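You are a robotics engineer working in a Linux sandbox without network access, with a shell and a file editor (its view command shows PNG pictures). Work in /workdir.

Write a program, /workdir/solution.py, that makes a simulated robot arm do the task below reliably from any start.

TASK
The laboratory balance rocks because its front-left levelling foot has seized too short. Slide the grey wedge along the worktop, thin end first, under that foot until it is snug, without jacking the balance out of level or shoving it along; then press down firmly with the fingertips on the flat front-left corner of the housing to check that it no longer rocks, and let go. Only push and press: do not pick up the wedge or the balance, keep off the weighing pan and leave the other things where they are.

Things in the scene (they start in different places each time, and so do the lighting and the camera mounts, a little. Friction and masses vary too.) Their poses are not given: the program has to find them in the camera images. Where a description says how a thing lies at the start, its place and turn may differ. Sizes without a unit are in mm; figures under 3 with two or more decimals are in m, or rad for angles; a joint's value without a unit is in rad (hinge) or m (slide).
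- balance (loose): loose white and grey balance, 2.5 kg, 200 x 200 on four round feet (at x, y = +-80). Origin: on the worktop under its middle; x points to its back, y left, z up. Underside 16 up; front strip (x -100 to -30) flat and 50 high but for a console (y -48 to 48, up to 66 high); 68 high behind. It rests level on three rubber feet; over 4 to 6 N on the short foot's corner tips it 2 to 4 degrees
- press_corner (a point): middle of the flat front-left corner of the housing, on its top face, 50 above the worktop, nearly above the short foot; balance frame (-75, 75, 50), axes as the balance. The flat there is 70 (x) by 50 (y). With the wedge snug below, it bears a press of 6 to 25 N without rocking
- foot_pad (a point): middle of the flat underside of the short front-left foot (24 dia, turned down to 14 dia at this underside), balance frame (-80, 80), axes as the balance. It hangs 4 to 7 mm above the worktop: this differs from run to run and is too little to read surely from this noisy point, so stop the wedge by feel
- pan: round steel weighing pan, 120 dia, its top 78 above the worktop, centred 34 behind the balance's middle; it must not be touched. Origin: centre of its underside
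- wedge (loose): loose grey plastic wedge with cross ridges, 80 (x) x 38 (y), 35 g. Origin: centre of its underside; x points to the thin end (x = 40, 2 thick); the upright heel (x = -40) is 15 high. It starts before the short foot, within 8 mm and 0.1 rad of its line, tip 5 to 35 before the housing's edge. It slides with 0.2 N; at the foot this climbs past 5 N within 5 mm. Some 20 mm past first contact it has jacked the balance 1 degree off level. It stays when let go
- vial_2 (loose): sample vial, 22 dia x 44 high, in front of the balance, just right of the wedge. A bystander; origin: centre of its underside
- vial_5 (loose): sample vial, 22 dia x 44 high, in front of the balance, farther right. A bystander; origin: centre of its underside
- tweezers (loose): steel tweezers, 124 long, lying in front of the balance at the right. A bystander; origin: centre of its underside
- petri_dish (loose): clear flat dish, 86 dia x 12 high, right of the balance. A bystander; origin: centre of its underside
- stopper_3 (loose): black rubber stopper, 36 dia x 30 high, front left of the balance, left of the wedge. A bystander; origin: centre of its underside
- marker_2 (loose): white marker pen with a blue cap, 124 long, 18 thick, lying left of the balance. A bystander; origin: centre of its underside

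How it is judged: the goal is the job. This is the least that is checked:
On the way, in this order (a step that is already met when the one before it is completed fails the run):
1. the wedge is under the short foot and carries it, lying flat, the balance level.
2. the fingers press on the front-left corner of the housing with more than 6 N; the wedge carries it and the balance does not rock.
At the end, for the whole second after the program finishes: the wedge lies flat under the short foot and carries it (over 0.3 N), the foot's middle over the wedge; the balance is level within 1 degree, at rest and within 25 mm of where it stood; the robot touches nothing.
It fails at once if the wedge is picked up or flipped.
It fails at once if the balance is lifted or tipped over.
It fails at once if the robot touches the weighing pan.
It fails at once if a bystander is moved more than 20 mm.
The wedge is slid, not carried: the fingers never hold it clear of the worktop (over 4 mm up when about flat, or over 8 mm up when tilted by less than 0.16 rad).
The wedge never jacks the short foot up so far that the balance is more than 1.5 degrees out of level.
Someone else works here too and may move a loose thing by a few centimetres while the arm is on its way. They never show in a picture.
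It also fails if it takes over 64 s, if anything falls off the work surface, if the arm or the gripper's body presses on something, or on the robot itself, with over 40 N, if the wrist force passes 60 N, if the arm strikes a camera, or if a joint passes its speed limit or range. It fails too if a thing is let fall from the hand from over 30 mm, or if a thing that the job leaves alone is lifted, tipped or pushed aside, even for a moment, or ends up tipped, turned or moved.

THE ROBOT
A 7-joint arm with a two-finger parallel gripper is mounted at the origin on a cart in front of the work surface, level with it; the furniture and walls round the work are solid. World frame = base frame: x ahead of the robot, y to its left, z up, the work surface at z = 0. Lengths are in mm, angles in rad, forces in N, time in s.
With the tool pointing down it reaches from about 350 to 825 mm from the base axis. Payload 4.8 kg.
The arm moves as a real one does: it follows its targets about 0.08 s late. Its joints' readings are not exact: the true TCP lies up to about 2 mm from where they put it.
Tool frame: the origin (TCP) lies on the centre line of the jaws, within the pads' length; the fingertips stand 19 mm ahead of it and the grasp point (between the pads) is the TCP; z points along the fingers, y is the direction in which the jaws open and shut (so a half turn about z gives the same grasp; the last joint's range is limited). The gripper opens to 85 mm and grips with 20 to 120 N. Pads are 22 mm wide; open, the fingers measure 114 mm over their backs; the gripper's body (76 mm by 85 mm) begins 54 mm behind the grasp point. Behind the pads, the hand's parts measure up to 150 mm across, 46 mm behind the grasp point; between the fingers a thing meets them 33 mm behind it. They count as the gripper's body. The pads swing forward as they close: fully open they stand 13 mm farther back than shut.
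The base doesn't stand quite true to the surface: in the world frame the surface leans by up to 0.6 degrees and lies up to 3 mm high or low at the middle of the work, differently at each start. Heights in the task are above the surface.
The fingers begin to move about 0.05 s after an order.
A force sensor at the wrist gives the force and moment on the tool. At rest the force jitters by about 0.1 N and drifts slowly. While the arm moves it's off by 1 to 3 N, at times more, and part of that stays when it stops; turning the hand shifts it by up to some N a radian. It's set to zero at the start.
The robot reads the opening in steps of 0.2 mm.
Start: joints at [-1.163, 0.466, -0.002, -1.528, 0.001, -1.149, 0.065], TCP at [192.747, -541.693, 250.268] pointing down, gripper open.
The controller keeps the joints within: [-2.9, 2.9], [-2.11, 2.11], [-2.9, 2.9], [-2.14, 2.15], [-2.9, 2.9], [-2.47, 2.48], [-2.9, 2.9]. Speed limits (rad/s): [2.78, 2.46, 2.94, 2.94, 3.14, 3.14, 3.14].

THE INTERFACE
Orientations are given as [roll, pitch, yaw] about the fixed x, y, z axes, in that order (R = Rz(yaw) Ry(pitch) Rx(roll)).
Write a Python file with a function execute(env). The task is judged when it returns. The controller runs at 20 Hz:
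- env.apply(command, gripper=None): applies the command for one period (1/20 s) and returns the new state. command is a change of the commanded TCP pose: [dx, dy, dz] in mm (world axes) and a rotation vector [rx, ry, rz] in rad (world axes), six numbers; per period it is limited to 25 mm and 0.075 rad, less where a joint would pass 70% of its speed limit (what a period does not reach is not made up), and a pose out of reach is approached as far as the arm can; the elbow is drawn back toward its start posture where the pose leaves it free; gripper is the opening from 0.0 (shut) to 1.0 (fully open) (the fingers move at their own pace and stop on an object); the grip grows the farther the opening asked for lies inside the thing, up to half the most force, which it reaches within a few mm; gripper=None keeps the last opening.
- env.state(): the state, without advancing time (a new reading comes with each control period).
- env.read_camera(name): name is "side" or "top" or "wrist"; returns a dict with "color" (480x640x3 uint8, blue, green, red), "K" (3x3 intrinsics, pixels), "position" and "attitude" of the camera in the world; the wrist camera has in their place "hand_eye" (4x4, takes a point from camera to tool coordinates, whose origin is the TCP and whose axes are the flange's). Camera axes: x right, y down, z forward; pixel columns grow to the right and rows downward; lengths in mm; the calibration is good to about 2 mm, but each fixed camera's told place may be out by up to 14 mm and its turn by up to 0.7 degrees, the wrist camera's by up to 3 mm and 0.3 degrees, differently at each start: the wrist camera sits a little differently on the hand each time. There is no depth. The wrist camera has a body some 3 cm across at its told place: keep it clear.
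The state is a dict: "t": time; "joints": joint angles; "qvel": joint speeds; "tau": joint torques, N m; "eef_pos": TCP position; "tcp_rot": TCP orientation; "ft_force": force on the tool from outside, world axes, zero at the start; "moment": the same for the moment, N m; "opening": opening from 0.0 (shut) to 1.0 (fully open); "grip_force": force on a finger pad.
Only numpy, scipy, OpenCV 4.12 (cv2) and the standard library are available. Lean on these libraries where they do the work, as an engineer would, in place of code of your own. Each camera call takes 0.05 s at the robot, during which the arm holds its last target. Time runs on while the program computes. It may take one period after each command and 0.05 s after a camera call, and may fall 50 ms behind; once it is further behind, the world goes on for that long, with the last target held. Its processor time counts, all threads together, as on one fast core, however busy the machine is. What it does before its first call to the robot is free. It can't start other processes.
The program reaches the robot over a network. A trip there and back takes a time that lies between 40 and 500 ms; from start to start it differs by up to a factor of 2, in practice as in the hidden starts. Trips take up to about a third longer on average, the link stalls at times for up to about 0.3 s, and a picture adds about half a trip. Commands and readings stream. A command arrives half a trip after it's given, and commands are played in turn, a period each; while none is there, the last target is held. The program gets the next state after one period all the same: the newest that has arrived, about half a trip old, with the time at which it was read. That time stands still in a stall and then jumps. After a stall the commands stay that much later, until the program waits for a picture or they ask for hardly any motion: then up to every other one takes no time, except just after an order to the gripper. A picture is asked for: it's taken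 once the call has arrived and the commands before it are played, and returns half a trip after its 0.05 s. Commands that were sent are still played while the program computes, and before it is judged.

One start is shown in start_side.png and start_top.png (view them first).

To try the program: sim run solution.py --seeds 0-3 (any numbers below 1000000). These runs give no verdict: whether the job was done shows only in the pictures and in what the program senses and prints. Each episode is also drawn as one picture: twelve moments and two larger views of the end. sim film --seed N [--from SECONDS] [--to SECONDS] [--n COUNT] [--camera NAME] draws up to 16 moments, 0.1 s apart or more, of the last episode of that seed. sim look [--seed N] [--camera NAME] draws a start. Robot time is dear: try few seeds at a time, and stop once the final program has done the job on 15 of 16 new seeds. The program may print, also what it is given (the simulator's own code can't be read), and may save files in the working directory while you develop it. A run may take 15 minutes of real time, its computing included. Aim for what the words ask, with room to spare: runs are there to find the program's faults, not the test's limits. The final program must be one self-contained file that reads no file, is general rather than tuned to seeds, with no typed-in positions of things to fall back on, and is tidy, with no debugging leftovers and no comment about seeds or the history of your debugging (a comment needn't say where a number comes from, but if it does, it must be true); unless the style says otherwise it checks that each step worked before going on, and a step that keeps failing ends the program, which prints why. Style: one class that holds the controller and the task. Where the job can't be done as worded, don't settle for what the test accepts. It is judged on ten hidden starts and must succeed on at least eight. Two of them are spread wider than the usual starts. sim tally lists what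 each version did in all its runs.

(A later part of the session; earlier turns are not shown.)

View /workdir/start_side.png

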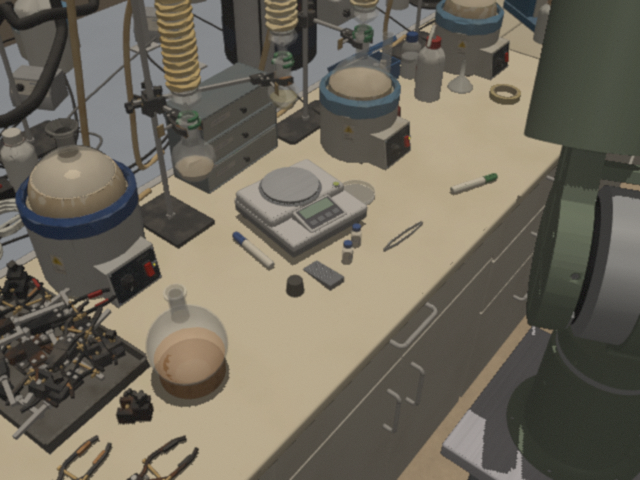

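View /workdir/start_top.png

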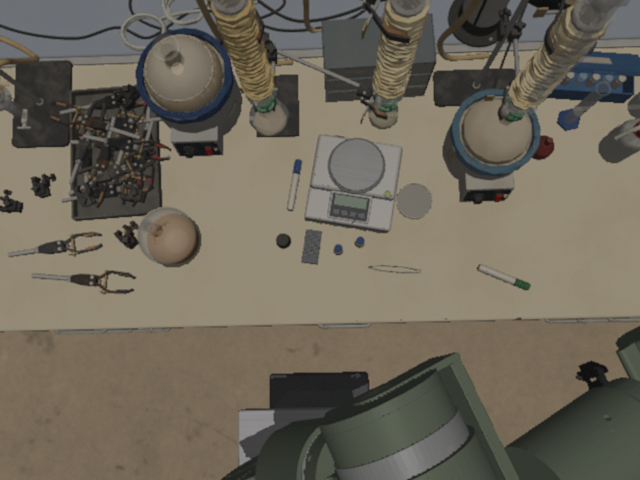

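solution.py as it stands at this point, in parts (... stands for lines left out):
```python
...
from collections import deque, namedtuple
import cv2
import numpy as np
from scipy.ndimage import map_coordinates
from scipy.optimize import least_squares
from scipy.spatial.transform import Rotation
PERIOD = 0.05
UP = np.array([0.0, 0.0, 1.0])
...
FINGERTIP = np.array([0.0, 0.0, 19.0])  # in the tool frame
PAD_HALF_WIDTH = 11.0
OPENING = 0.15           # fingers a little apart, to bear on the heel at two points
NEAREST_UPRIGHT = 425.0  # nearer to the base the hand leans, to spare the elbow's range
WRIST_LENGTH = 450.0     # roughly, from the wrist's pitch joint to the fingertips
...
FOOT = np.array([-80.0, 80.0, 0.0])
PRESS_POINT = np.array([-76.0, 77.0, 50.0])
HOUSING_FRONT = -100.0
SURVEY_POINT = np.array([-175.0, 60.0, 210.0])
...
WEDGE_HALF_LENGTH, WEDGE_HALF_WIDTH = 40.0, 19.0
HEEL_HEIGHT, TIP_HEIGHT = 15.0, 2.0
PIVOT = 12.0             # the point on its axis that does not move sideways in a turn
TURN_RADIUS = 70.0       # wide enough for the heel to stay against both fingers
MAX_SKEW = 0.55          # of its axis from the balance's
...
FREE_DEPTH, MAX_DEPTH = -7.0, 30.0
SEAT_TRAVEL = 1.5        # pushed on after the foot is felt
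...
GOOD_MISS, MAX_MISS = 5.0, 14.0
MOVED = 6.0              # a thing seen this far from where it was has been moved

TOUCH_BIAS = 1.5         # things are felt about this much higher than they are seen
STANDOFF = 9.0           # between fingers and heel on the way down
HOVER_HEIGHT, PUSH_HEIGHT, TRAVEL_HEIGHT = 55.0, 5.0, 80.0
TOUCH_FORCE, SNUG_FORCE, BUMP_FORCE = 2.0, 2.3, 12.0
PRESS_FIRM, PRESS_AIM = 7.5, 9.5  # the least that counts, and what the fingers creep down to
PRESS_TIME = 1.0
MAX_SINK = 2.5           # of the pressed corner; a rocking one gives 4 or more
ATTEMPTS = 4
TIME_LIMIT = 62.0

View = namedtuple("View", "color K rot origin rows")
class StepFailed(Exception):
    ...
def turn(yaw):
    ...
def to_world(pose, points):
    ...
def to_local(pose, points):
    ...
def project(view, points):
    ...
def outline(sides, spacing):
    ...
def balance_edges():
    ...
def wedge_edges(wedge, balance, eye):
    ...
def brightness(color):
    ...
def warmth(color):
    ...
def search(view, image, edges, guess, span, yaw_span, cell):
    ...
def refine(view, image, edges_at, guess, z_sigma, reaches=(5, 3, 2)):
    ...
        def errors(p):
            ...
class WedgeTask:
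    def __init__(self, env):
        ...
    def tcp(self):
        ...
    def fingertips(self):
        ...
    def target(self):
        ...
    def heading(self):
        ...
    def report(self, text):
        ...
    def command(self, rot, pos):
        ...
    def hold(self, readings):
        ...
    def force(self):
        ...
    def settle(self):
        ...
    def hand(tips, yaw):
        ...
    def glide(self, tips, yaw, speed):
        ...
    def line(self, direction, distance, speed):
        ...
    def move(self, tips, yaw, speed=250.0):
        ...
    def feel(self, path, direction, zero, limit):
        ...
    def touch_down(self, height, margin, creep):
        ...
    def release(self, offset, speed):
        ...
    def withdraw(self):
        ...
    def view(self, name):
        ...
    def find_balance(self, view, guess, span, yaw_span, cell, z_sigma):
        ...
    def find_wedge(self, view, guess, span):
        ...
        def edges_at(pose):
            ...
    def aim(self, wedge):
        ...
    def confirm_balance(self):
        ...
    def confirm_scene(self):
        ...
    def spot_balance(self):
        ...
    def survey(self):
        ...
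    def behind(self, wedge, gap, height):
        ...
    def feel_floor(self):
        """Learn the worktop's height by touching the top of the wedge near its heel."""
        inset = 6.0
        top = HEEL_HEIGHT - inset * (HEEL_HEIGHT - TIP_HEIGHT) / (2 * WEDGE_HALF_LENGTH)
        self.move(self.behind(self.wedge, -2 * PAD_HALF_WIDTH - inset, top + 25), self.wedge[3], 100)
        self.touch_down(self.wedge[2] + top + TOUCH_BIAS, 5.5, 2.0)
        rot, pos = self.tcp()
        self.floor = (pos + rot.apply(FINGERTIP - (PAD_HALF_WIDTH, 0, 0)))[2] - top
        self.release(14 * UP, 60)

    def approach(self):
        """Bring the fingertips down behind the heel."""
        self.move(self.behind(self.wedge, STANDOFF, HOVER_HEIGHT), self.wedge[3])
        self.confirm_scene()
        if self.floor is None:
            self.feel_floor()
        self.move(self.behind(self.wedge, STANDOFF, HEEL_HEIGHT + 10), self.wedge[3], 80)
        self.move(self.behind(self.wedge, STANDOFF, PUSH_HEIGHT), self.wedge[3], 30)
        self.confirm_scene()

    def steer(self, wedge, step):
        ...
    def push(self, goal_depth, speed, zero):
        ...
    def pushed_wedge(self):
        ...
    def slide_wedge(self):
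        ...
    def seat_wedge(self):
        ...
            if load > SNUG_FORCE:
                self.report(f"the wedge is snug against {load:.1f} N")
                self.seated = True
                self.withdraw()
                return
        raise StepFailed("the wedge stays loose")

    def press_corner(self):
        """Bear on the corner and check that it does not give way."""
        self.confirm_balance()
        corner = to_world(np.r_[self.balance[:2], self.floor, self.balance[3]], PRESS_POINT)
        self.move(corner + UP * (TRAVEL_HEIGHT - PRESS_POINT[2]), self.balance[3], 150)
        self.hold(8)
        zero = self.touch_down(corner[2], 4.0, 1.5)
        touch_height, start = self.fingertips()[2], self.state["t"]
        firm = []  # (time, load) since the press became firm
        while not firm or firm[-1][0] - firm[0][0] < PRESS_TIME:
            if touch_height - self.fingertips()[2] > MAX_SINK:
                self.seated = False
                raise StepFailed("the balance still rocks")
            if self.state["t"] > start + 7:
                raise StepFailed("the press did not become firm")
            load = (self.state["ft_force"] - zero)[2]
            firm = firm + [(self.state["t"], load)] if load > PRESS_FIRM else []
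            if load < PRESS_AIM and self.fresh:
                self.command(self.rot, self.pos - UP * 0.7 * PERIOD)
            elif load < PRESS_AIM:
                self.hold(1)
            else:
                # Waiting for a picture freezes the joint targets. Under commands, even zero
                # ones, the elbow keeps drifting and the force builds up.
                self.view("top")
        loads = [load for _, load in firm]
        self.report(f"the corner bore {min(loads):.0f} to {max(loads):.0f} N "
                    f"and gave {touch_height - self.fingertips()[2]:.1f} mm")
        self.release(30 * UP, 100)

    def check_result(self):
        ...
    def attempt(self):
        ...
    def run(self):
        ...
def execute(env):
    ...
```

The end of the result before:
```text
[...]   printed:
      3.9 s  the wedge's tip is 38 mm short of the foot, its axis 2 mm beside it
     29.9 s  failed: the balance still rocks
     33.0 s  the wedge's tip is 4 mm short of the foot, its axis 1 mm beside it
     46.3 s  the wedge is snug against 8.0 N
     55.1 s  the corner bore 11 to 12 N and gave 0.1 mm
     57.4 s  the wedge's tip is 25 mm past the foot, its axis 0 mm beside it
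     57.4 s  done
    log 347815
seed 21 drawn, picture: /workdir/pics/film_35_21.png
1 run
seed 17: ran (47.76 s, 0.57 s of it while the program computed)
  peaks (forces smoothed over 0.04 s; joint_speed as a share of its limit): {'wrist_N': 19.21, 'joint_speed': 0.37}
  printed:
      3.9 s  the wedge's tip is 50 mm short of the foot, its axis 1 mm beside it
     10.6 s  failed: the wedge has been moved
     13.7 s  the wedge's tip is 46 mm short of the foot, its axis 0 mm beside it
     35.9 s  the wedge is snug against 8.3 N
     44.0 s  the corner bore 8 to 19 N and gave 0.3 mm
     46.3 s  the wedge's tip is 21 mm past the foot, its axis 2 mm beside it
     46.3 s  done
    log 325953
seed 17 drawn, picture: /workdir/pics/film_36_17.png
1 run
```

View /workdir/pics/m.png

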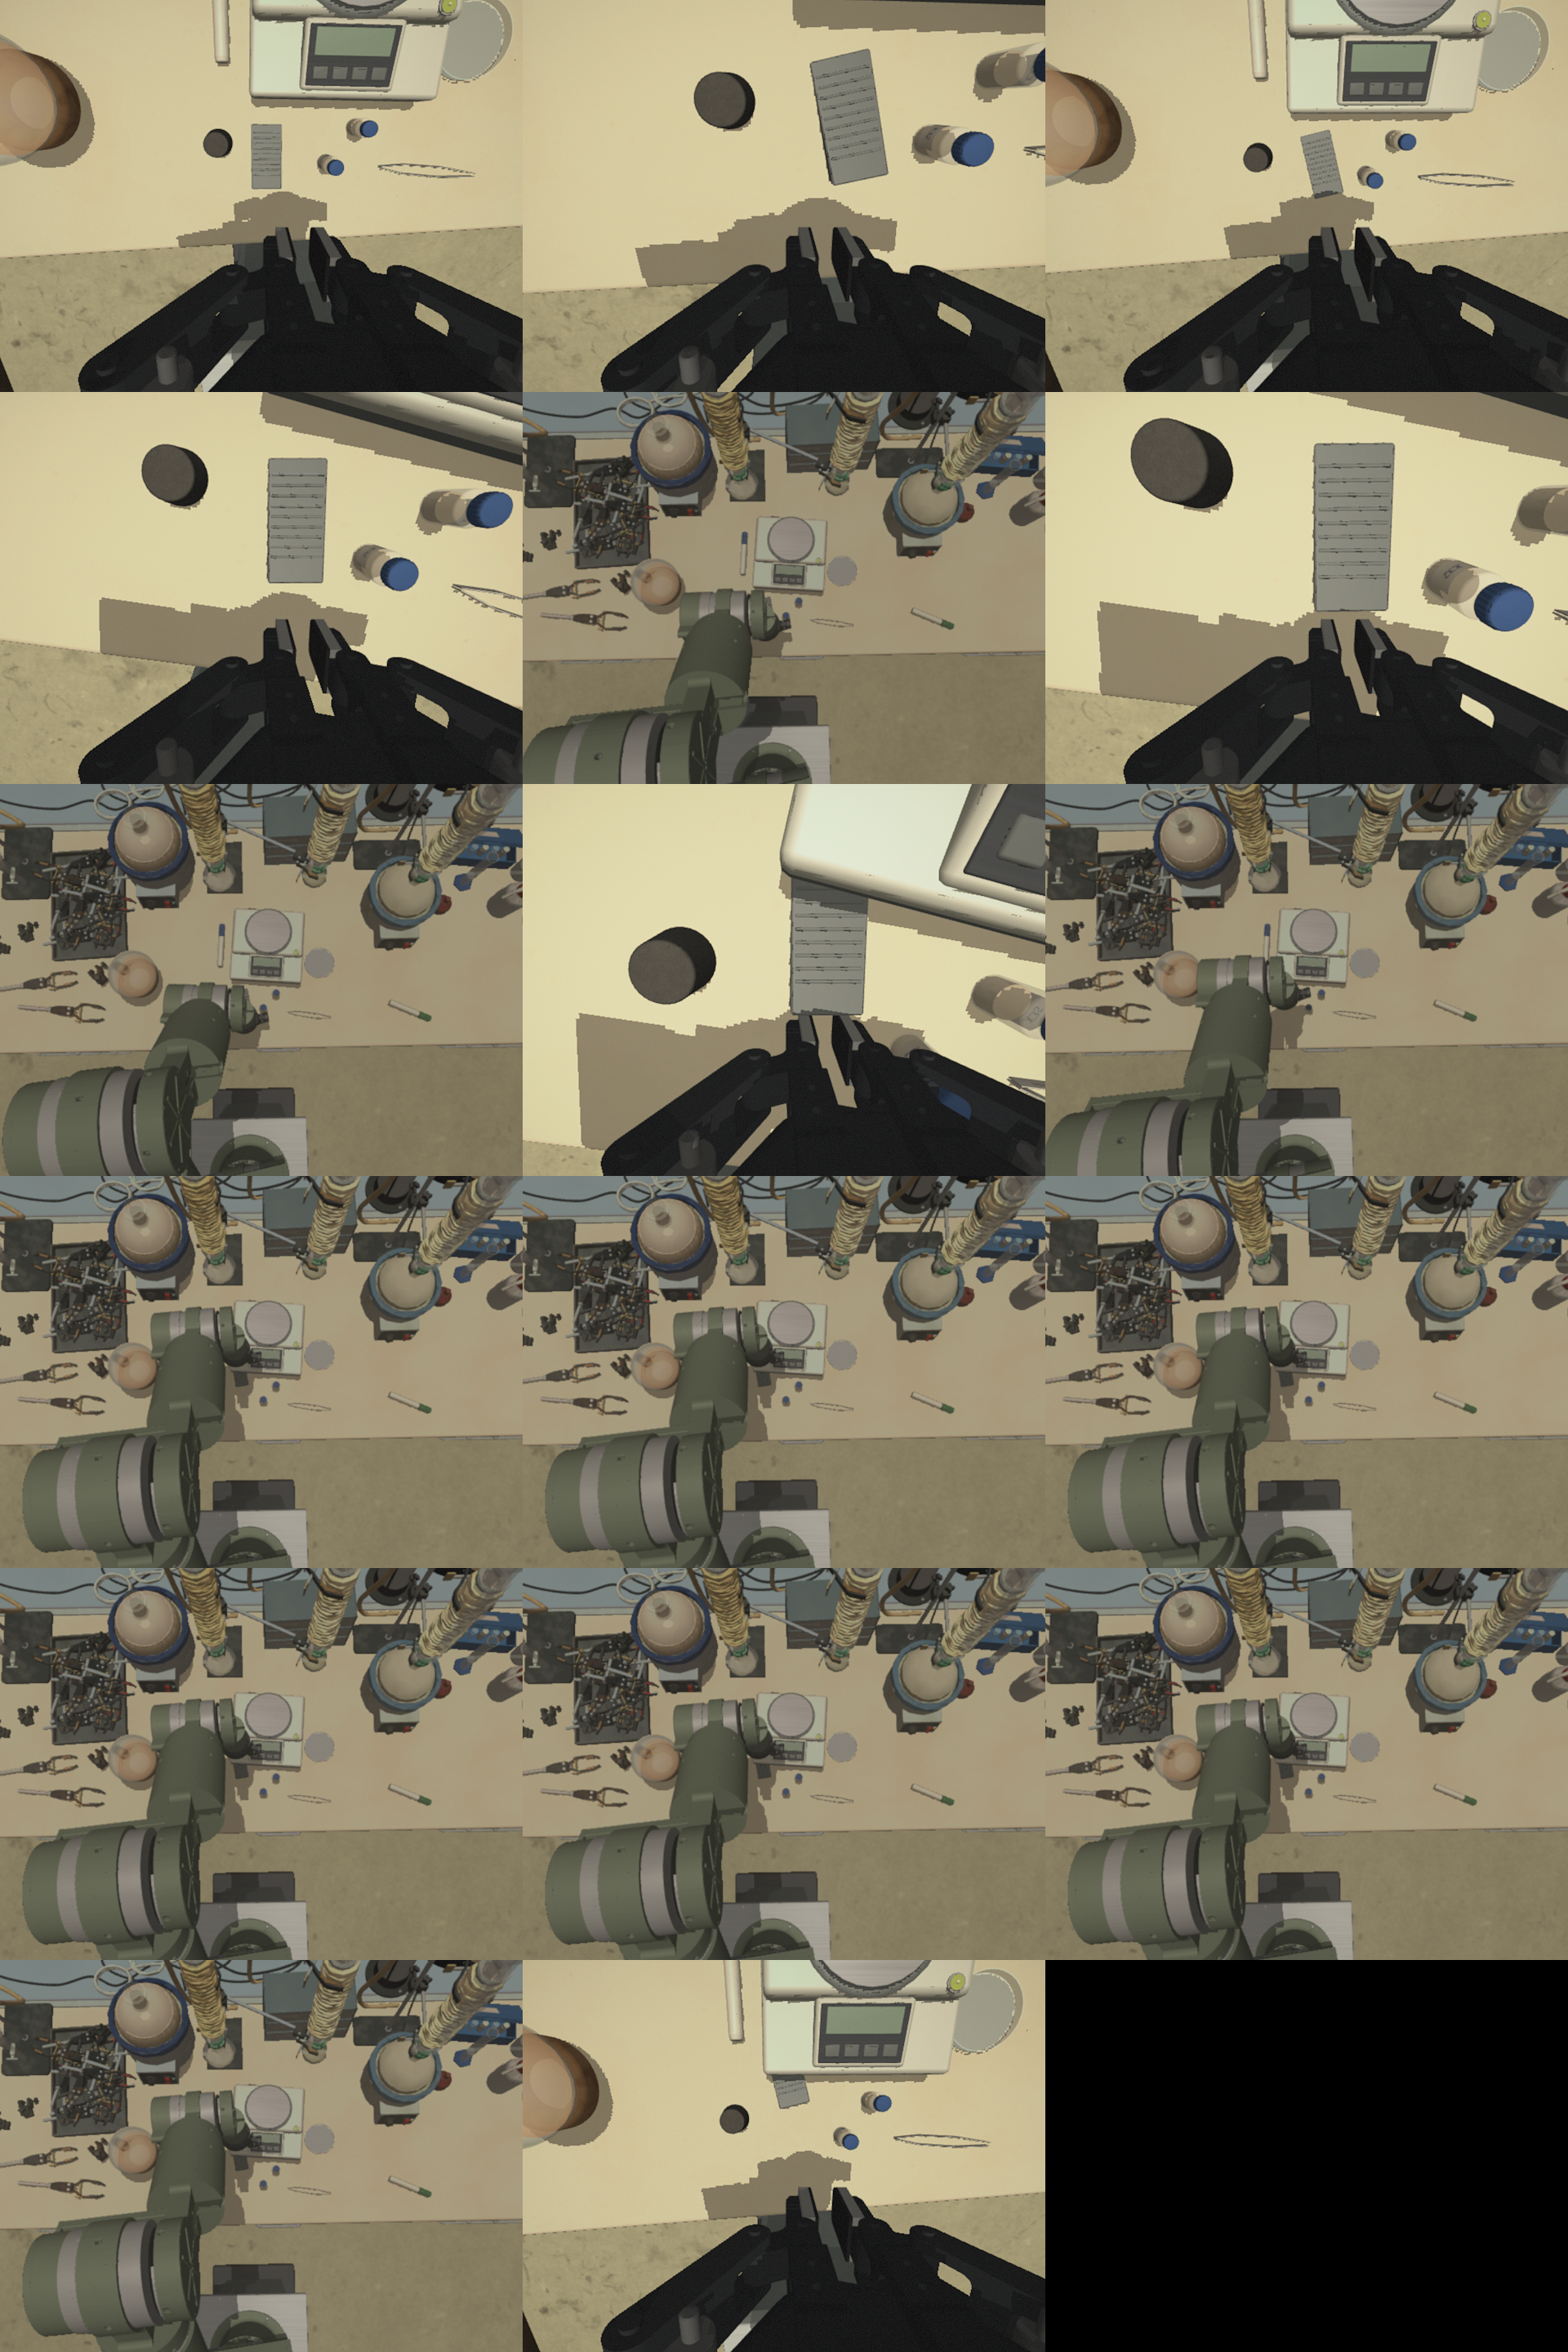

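```bash
cd /workdir; python3 - <<'E'
import pickle,numpy as np
np.set_printoptions(precision=1,suppress=True)
L=pickle.load(open('data/r347815.pkl','rb'))
for i,(c,s) in enumerate(L['steps']):
    if (np.linalg.norm(s['ft_force'])>13) or (26<s['t']<31 and i%4==0): print('%.2f'%s['t'],c[:3],s['eef_pos'],s['ft_force'])
E
```

```text
26.11 [ 0.   0.  -0.1] [580.2 -12.2  69.6] [-0.9  0.5  3.2]
26.31 [ 0.  0. -0.] [580.2 -12.2  69.6] [-3.1  0.5  3.8]
26.51 [ 0.  0. -0.] [580.3 -12.2  69.5] [-3.6  0.4  4.2]
26.71 [ 0.  0. -0.] [580.2 -12.2  69.2] [-3.1  3.   4.6]
26.91 [ 0.  0. -0.] [580.2 -12.1  69.2] [-2.9  1.9  4.3]
27.11 [ 0.  0. -0.] [580.  -12.1  68.7] [-0.1  6.4  5.7]
27.31 [ 0.  0. -0.] [580.  -12.1  68.5] [-2.8  5.8  6.3]
27.50 [ 0.  0. -0.] [580.  -11.9  68.4] [-2.8  2.3  5. ]
27.71 [ 0.  0. -0.] [580.  -12.   68.3] [-3.   7.   6.8]
27.90 [ 0.  0. -0.] [580.1 -12.2  68.3] [-3.3  6.3  6.3]
28.11 [ 0.  0. -0.] [580.1 -12.2  68.3] [-3.3  6.2  6.4]
28.31 [ 0.  0. -0.] [580.1 -12.1  68.3] [-3.4  2.1  5. ]
28.50 [ 0.  0. -0.] [580.4 -12.1  68.2] [-4.8  1.3  4.4]
28.71 [ 0.  0. -0.] [580.3 -12.   67.6] [-5.1  5.2  7. ]
28.91 [ 0.  0. -0.] [580.3 -12.   67.6] [-5.1  5.6  6.9]
29.11 [ 0.  0. -0.] [580.3 -12.   67.6] [-5.   5.4  6.9]
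29.31 [ 0.  0. -0.] [580.3 -12.   67.6] [-5.   5.2  7. ]
29.50 [ 0.  0. -0.] [580.7 -12.2  67.6] [-4.6  3.4  5.4]
29.71 [ 0.  0. -0.] [580.8 -12.4  67.6] [-4.1  4.1  6.5]
29.91 [ 0.  0. -0.] [580.8 -12.4  67.1] [-4.6  6.   7.2]
30.11 [-0.5  0.1  0.2] [580.7 -12.3  66.9] [-1.9  6.7  6.8]
30.31 [-0.7  0.2  0.2] [579.9 -12.4  65.8] [ 8.5  4.7 13.9]
30.36 [-0.6  0.2  0.2] [579.8 -12.5  65.6] [11.2  5.7 21. ]
30.40 [-0.5  0.1  0.2] [579.7 -12.5  65.4] [13.1  6.6 25.8]
30.45 [-0.4  0.1  0.1] [579.6 -12.5  65.4] [15.9  6.7 24.4]
30.51 [-0.2  0.1  0.1] [579.3 -12.5  65.6] [16.8  3.  18.5]
30.56 [-0.1  0.   0. ] [578.6 -12.6  65.7] [12.2 -0.6 16.1]
30.61 [-0.1  0.   0.8] [577.7 -12.6  65.7] [13.5  0.4 14.7]
30.66 [-0.3  0.1  2.3] [577.  -12.7  65.7] [12.   1.4 14.6]
30.70 [-0.5  0.1  3.7] [576.7 -12.7  65.8] [11.8  0.8 13. ]
30.91 [-1.   0.3  7.2] [571.8 -12.5  72. ] [ 0.2 -0.6  0.2]
```

```bash
cd /workdir; python3 - <<'E'
s=open('solution.py').read()
def rep(a,b):
    global s
    assert s.count(a)==1,a
    s=s.replace(a,b)
def between(a,b,new):
    global s
    i=s.index(a);j=s.index(b,i); s=s[:i]+new+s[j:]
rep("= 7.5, 9.5 ","= 8.5, 10.0 ")
between("        self.touch_down(self.wedge[2]","    def approach(",'''        try:
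            self.touch_down(self.wedge[2] + top + TOUCH_BIAS, 5.5, 2.0)
            rot, pos = self.tcp()
            self.floor = (pos + rot.apply(FINGERTIP - (PAD_HALF_WIDTH, 0, 0)))[2] - top
        finally:
            self.release(14 * UP, 60)

''')
between("    def press_corner(","        touch_height, start",'''    def bear_down(self, zero):
        """Keep a firm press on the corner, checking that it does not give way."""
''')
rep('''        self.release(30 * UP, 100)
''','''
    def press_corner(self):
        self.confirm_balance()
        corner = to_world(np.r_[self.balance[:2], self.floor, self.balance[3]], PRESS_POINT)
        self.move(corner + UP * (TRAVEL_HEIGHT - PRESS_POINT[2]), self.balance[3], 150)
        self.hold(8)
        try:
            self.bear_down(self.touch_down(corner[2], 4.0, 1.5))
        finally:
            self.release(35 * UP, 100)
''')
open('solution.py','w').write(s)
E
sim run solution.py --seeds 100-107 | grep -v drawn
```

```text
seed 100: ran (37.26 s, 0.42 s of it while the program computed)
  peaks (forces smoothed over 0.04 s; joint_speed as a share of its limit): {'wrist_N': 12.38, 'joint_speed': 0.38}
  printed:
      3.9 s  the wedge's tip is 27 mm short of the foot, its axis 8 mm beside it
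     24.5 s  the wedge is snug against 6.4 N
     33.5 s  the corner bore 9 to 12 N and gave 0.2 mm
     35.9 s  the wedge's tip is 21 mm past the foot, its axis 2 mm beside it
     35.9 s  done
seed 101: ran (37.88 s, 0.41 s of it while the program computed)
  peaks (forces smoothed over 0.04 s; joint_speed as a share of its limit): {'wrist_N': 14.47, 'joint_speed': 0.38}
  printed:
      3.9 s  the wedge's tip is 47 mm short of the foot, its axis 5 mm beside it
     26.7 s  the wedge is snug against 7.1 N
     34.1 s  the corner bore 11 to 14 N and gave 0.2 mm
     36.5 s  the wedge's tip is 26 mm past the foot, its axis 3 mm beside it
     36.5 s  done
seed 102: ran (36.55 s, 0.42 s of it while the program computed)
  peaks (forces smoothed over 0.04 s; joint_speed as a share of its limit): {'wrist_N': 13.88, 'joint_speed': 0.39}
  printed:
      5.0 s  the wedge's tip is 36 mm short of the foot, its axis 2 mm beside it
     24.6 s  the wedge is snug against 5.2 N
     32.7 s  the corner bore 10 to 14 N and gave 0.2 mm
     35.1 s  the wedge's tip is 26 mm past the foot, its axis 2 mm beside it
     35.1 s  done
seed 103: ran (35.91 s, 0.41 s of it while the program computed)
  peaks (forces smoothed over 0.04 s; joint_speed as a share of its limit): {'wrist_N': 14.66, 'joint_speed': 0.37}
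  printed:
      4.0 s  the wedge's tip is 30 mm short of the foot, its axis 3 mm beside it
     24.5 s  the wedge is snug against 7.3 N
     32.1 s  the corner bore 9 to 14 N and gave 0.2 mm
     34.5 s  the wedge's tip is 22 mm past the foot, its axis 7 mm beside it
     34.5 s  done
seed 104: ran (39.27 s, 0.38 s of it while the program computed)
  peaks (forces smoothed over 0.04 s; joint_speed as a share of its limit): {'wrist_N': 18.8, 'joint_speed': 0.38}
  printed:
      4.2 s  the wedge's tip is 46 mm short of the foot, its axis 4 mm beside it
     25.7 s  the wedge is snug against 6.9 N
     35.4 s  the corner bore 9 to 18 N and gave 0.3 mm
     37.9 s  the wedge's tip is 20 mm past the foot, its axis 3 mm beside it
     37.9 s  done
seed 105: ran (38.3 s, 0.35 s of it while the program computed)
  peaks (forces smoothed over 0.04 s; joint_speed as a share of its limit): {'wrist_N': 20.18, 'joint_speed': 0.4}
  printed:
      4.5 s  the wedge's tip is 45 mm short of the foot, its axis 3 mm beside it
     25.8 s  the wedge is snug against 7.6 N
     34.5 s  the corner bore 14 to 17 N and gave 0.2 mm
     36.9 s  the wedge's tip is 19 mm past the foot, its axis 1 mm beside it
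     36.9 s  done
seed 106: ran (35.01 s, 0.25 s of it while the program computed)
  peaks (forces smoothed over 0.04 s; joint_speed as a share of its limit): {'wrist_N': 17.63, 'joint_speed': 0.4}
  printed:
      4.5 s  the wedge's tip is 27 mm short of the foot, its axis 9 mm beside it
     23.2 s  the wedge is snug against 8.7 N
     31.2 s  the corner bore 13 to 17 N and gave 0.3 mm
     33.6 s  the wedge's tip is 13 mm past the foot, its axis 5 mm beside it
     33.6 s  done
seed 107: ran (35.41 s, 0.19 s of it while the program computed)
  peaks (forces smoothed over 0.04 s; joint_speed as a share of its limit): {'wrist_N': 20.84, 'joint_speed': 0.38}
  printed:
      4.3 s  the wedge's tip is 42 mm short of the foot, its axis 2 mm beside it
     22.6 s  the wedge is snug against 5.8 N
     31.6 s  the corner bore 11 to 20 N and gave 0.3 mm
     34.1 s  the wedge's tip is 12 mm past the foot, its axis 1 mm beside it
     34.1 s  done
8 run
```

```bash
cd /workdir; sim run solution.py --seeds 108-115 | grep -v drawn; sim tally solution.py; python3 - <<'E'
import cv2,glob,numpy as np
ims=[]
for s in range(100,116):
    im=cv2.imread(sorted(glob.glob(f'pics/film_*_{s}.png'))[-1]); ims.append(im[675:945,130:600])
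cv2.imwrite('pics/m.png',np.vstack([np.hstack(ims[i:i+4]) for i in range(0,16,4)]))
E
```

View /workdir/pics/m.png

```text
seed 108: ran (35.26 s, 0.28 s of it while the program computed)
  peaks (forces smoothed over 0.04 s; joint_speed as a share of its limit): {'wrist_N': 13.86, 'joint_speed': 0.39}
  printed:
      3.6 s  the wedge's tip is 49 mm short of the foot, its axis 2 mm beside it
     23.5 s  the wedge is snug against 6.1 N
     31.6 s  the corner bore 9 to 13 N and gave 0.2 mm
     33.9 s  the wedge's tip is 17 mm past the foot, its axis 2 mm beside it
     33.9 s  done
seed 109: ran (35.91 s, 0.36 s of it while the program computed)
  peaks (forces smoothed over 0.04 s; joint_speed as a share of its limit): {'wrist_N': 14.8, 'joint_speed': 0.39}
  printed:
      3.7 s  the wedge's tip is 38 mm short of the foot, its axis 4 mm beside it
     24.1 s  the wedge is snug against 6.5 N
     32.1 s  the corner bore 9 to 14 N and gave 0.1 mm
     34.5 s  the wedge's tip is 19 mm past the foot, its axis 6 mm beside it
     34.5 s  done
seed 110: ran (36.46 s, 0.34 s of it while the program computed)
  peaks (forces smoothed over 0.04 s; joint_speed as a share of its limit): {'wrist_N': 14.5, 'joint_speed': 0.44}
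  printed:
      4.3 s  the wedge's tip is 48 mm short of the foot, its axis 11 mm beside it
     24.3 s  the wedge is snug against 7.2 N
     32.8 s  the corner bore 9 to 14 N and gave 0.2 mm
     35.1 s  the wedge's tip is 10 mm past the foot, its axis 3 mm beside it
     35.1 s  done
seed 111: ran (34.91 s, 0.3 s of it while the program computed)
  peaks (forces smoothed over 0.04 s; joint_speed as a share of its limit): {'wrist_N': 13.73, 'joint_speed': 0.39}
  printed:
      3.7 s  the wedge's tip is 33 mm short of the foot, its axis 1 mm beside it
     22.3 s  the wedge is snug against 5.4 N
     31.2 s  the corner bore 9 to 14 N and gave 0.2 mm
     33.5 s  the wedge's tip is 13 mm past the foot, its axis 0 mm beside it
     33.5 s  done
seed 112: ran (36.98 s, 0.34 s of it while the program computed)
  peaks (forces smoothed over 0.04 s; joint_speed as a share of its limit): {'wrist_N': 16.6, 'joint_speed': 0.38}
  printed:
      4.5 s  the wedge's tip is 54 mm short of the foot, its axis 4 mm beside it
     25.4 s  the wedge is snug against 7.2 N
     33.2 s  the corner bore 10 to 16 N and gave 0.1 mm
     35.6 s  the wedge's tip is 14 mm past the foot, its axis 4 mm beside it
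     35.6 s  done
seed 113: ran (32.6 s, 0.28 s of it while the program computed)
  peaks (forces smoothed over 0.04 s; joint_speed as a share of its limit): {'wrist_N': 15.23, 'joint_speed': 0.38}
  printed:
      3.6 s  the wedge's tip is 43 mm short of the foot, its axis 4 mm beside it
     21.2 s  the wedge is snug against 7.0 N
     29.1 s  the corner bore 9 to 13 N and gave 0.1 mm
     31.2 s  the wedge's tip is 8 mm past the foot, its axis 2 mm beside it
     31.2 s  done
seed 114: ran (35.71 s, 0.33 s of it while the program computed)
  peaks (forces smoothed over 0.04 s; joint_speed as a share of its limit): {'wrist_N': 14.89, 'joint_speed': 0.38}
  printed:
      3.8 s  the wedge's tip is 37 mm short of the foot, its axis 3 mm beside it
     24.0 s  the wedge is snug against 5.7 N
     32.0 s  the corner bore 13 to 15 N and gave 0.1 mm
     34.3 s  the wedge's tip is 25 mm past the foot, its axis 3 mm beside it
     34.3 s  done
seed 115: ran (34.11 s, 0.28 s of it while the program computed)
  peaks (forces smoothed over 0.04 s; joint_speed as a share of its limit): {'wrist_N': 12.69, 'joint_speed': 0.39}
  printed:
      4.1 s  the wedge's tip is 56 mm short of the foot, its axis 7 mm beside it
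     21.9 s  the wedge is snug against 6.7 N
     30.4 s  the corner bore 10 to 13 N and gave 0.1 mm
     32.7 s  the wedge's tip is 12 mm past the foot, its axis 7 mm beside it
     32.7 s  done
8 run
version 1, probe.py: 1 runs, on seeds 0; peak wrist force 0 N, highest fall 0 mm, largest shift of a thing to be left alone 0 mm
version 2, probe.py: 4 runs, on seeds 0-3; peak wrist force 2 N, highest fall 0 mm, largest shift of a thing to be left alone 0 mm
version 3, dev.py: 2 runs, on seeds 4-5; peak wrist force 62 N, highest fall 0 mm, largest shift of a thing to be left alone 3 mm
version 4, dev.py: 3 runs, on seeds 4-6; peak wrist force 29 N, highest fall 0 mm, largest shift of a thing to be left alone 0 mm
version 5, dev2.py: 2 runs, on seeds 5-6; peak wrist force 60 N, highest fall 0 mm, largest shift of a thing to be left alone 0 mm
version 6, dev.py: 8 runs, on seeds 7-14; peak wrist force 30 N, highest fall 0 mm, largest shift of a thing to be left alone 0 mm
version 7, dev.py: 4 runs, on seeds 8-9,11,14; peak wrist force 20 N, highest fall 0 mm, largest shift of a thing to be left alone 0 mm
version 8, dev.py: 10 runs, on seeds 15-24; peak wrist force 17 N, highest fall 0 mm, largest shift of a thing to be left alone 0 mm
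version 9, dev.py: 1 runs, on seeds 21; peak wrist force 29 N, highest fall 0 mm, largest shift of a thing to be left alone 1 mm
version 10, dev2.py: 1 runs, on seeds 17; peak wrist force 19 N, highest fall 0 mm, largest shift of a thing to be left alone 0 mm
version 11, solution.py as it stands: 16 runs, on seeds 100-115; peak wrist force 21 N, highest fall 0 mm, largest shift of a thing to be left alone 0 mm
```

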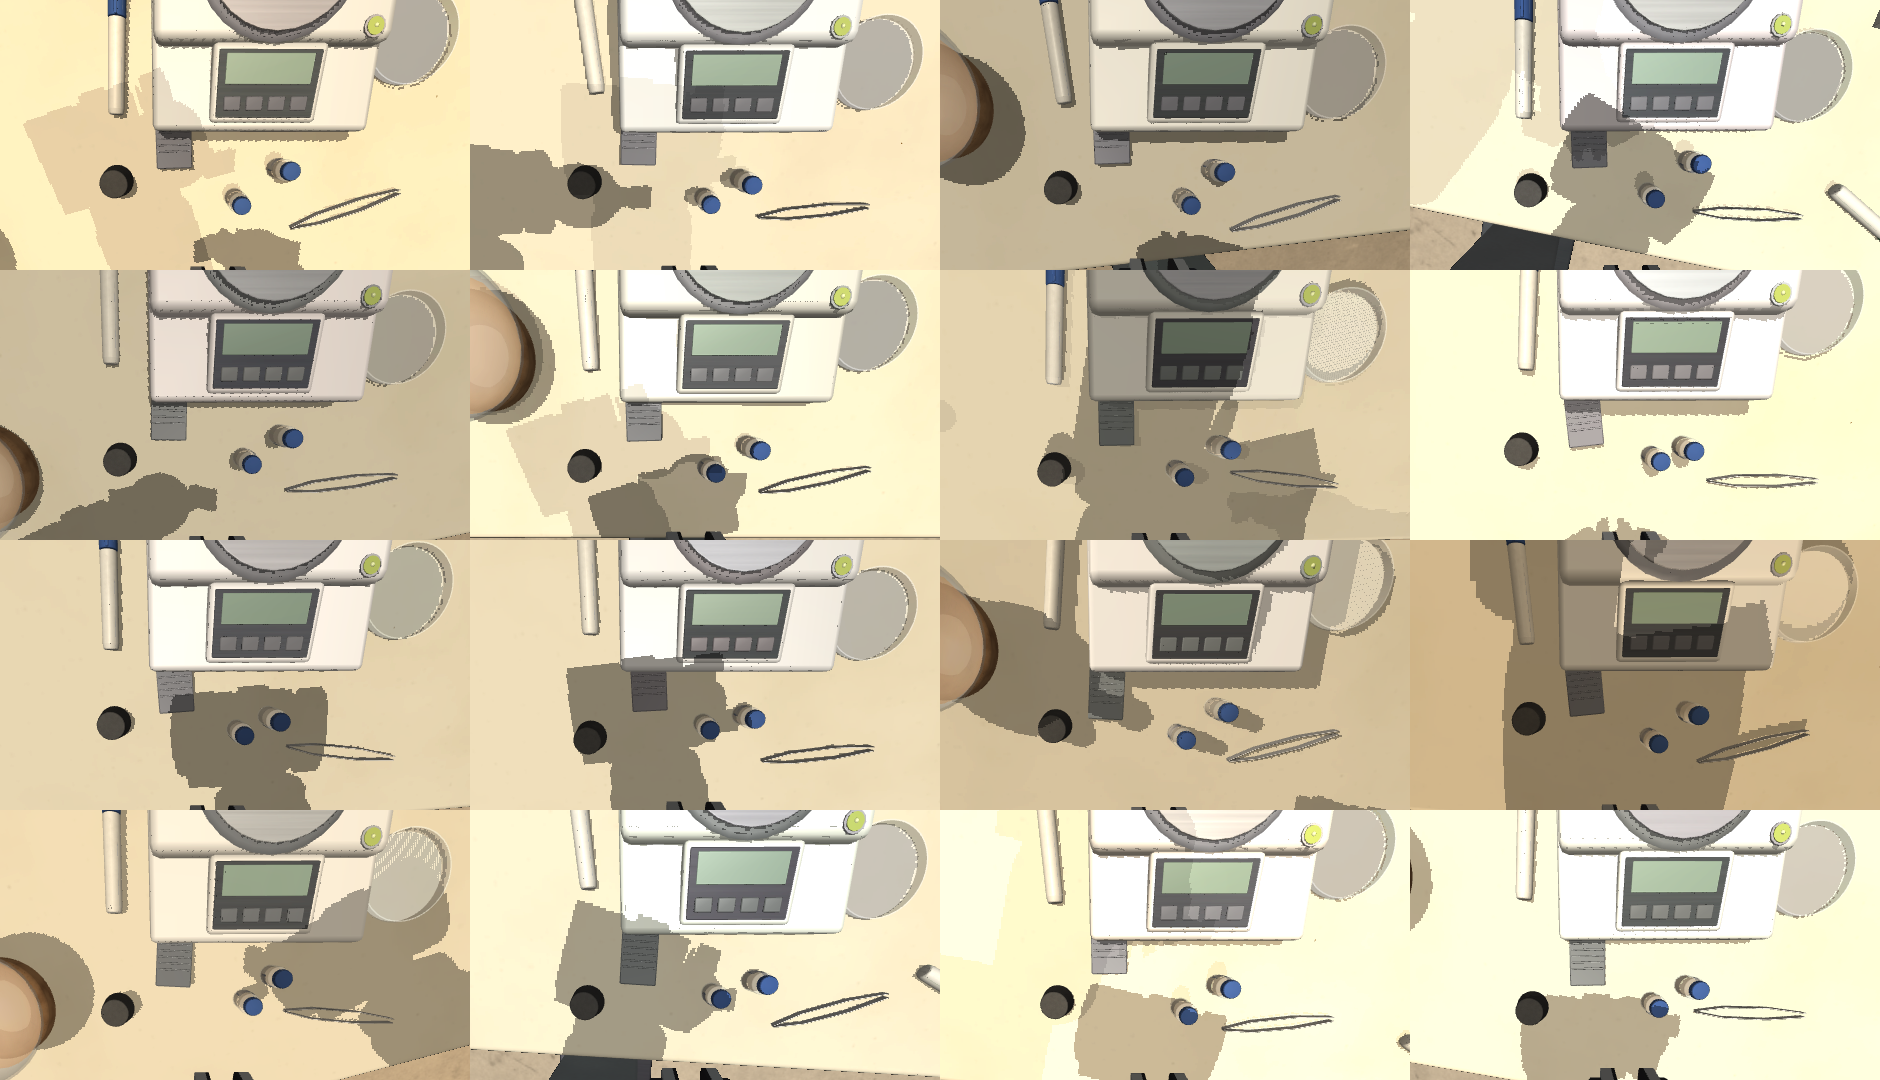

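```bash
cd /workdir; grep -nEi "seed|debug|pickle|open\(|TODO" solution.py; sed -n 14,58p solution.py; sed -n '/def bear_down/,$p' solution.py; wc -l solution.py
```

```text
PERIOD = 0.05
UP = np.array([0.0, 0.0, 1.0])

# Hand.
FINGERTIP = np.array([0.0, 0.0, 19.0])  # in the tool frame
PAD_HALF_WIDTH = 11.0
OPENING = 0.15           # fingers a little apart, to bear on the heel at two points
NEAREST_UPRIGHT = 425.0  # nearer to the base the hand leans, to spare the elbow's range
WRIST_LENGTH = 450.0     # roughly, from the wrist's pitch joint to the fingertips

# Balance, in its own frame.
FOOT = np.array([-80.0, 80.0, 0.0])
PRESS_POINT = np.array([-76.0, 77.0, 50.0])
HOUSING_FRONT = -100.0
SURVEY_POINT = np.array([-175.0, 60.0, 210.0])

# Wedge, in its own frame.
WEDGE_HALF_LENGTH, WEDGE_HALF_WIDTH = 40.0, 19.0
HEEL_HEIGHT, TIP_HEIGHT = 15.0, 2.0
PIVOT = 12.0             # the point on its axis that does not move sideways in a turn
TURN_RADIUS = 70.0       # wide enough for the heel to stay against both fingers
MAX_SKEW = 0.55          # of its axis from the balance's

# Depth is how far the wedge's tip is past the middle of the foot. The slope meets
# the foot somewhere between FREE_DEPTH and MAX_DEPTH.
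FREE_DEPTH, MAX_DEPTH = -7.0, 30.0
SEAT_TRAVEL = 1.5        # pushed on after the foot is felt
# Miss is how far the wedge's axis passes from the middle of the foot. A small one
# is left alone, because turning swings the heel towards the bystanders.
GOOD_MISS, MAX_MISS = 5.0, 14.0
MOVED = 6.0              # a thing seen this far from where it was has been moved

TOUCH_BIAS = 1.5         # things are felt about this much higher than they are seen
STANDOFF = 9.0           # between fingers and heel on the way down
HOVER_HEIGHT, PUSH_HEIGHT, TRAVEL_HEIGHT = 55.0, 5.0, 80.0
TOUCH_FORCE, SNUG_FORCE, BUMP_FORCE = 2.0, 2.3, 12.0
PRESS_FIRM, PRESS_AIM = 8.5, 10.0  # the least that counts, and what the fingers creep down to
PRESS_TIME = 1.0
MAX_SINK = 2.5           # of the pressed corner; a rocking one gives 4 or more
ATTEMPTS = 4
TIME_LIMIT = 62.0

View = namedtuple("View", "color K rot origin rows")


    def bear_down(self, zero):
        """Keep a firm press on the corner, checking that it does not give way."""
        touch_height, start = self.fingertips()[2], self.state["t"]
        firm = []  # (time, load) since the press became firm
        while not firm or firm[-1][0] - firm[0][0] < PRESS_TIME:
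            if touch_height - self.fingertips()[2] > MAX_SINK:
                self.seated = False
                raise StepFailed("the balance still rocks")
            if self.state["t"] > start + 7:
                raise StepFailed("the press did not become firm")
            load = (self.state["ft_force"] - zero)[2]
            firm = firm + [(self.state["t"], load)] if load > PRESS_FIRM else []
            if load < PRESS_AIM and self.fresh:
                self.command(self.rot, self.pos - UP * 0.7 * PERIOD)
            elif load < PRESS_AIM:
                self.hold(1)
            else:
                # Waiting for a picture freezes the joint targets. Under commands, even zero
                # ones, the elbow keeps drifting and the force builds up.
                self.view("top")
        loads = [load for _, load in firm]
        self.report(f"the corner bore {min(loads):.0f} to {max(loads):.0f} N "
                    f"and gave {touch_height - self.fingertips()[2]:.1f} mm")

    def press_corner(self):
        self.confirm_balance()
        corner = to_world(np.r_[self.balance[:2], self.floor, self.balance[3]], PRESS_POINT)
        self.move(corner + UP * (TRAVEL_HEIGHT - PRESS_POINT[2]), self.balance[3], 150)
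        self.hold(8)
        try:
            self.bear_down(self.touch_down(corner[2], 4.0, 1.5))
        finally:
            self.release(35 * UP, 100)

    def check_result(self):
        """Look again from above; this also leaves the hand clear of everything."""
        before = self.balance
        self.survey()
        depth, miss = self.aim(self.wedge)
        if depth < 0 or abs(miss) > MAX_MISS:
            raise StepFailed("the foot does not stand on the wedge")
        if np.linalg.norm(self.balance[:2] - before[:2]) > 2 * MOVED:
            raise StepFailed("the balance has slid")
        self.report("done")

    def attempt(self):
        """Do what remains of the job. Each step comes with the seconds that must be left to begin it."""
        steps = [(self.spot_balance, 30)] if self.balance is None else []
        steps += [(self.survey, 12)]
        if not self.seated:
            steps += [(self.approach, 18), (self.slide_wedge, 13), (self.seat_wedge, 13)]
        for step, seconds in steps + [(self.press_corner, 8), (self.check_result, 3)]:
            if self.state["t"] + seconds > TIME_LIMIT:
                raise StepFailed(f"no time left for {step.__name__}")
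            step()

    def run(self):
        for _ in range(ATTEMPTS):
            try:
                return self.attempt()
            except StepFailed as reason:
                self.report(f"failed: {reason}")
                if self.target()[2] < TRAVEL_HEIGHT - 10:
                    self.withdraw()
                if self.state["t"] + 12 > TIME_LIMIT:
                    break
        self.report("giving up")


def execute(env):
    WedgeTask(env).run()
565 solution.py
```

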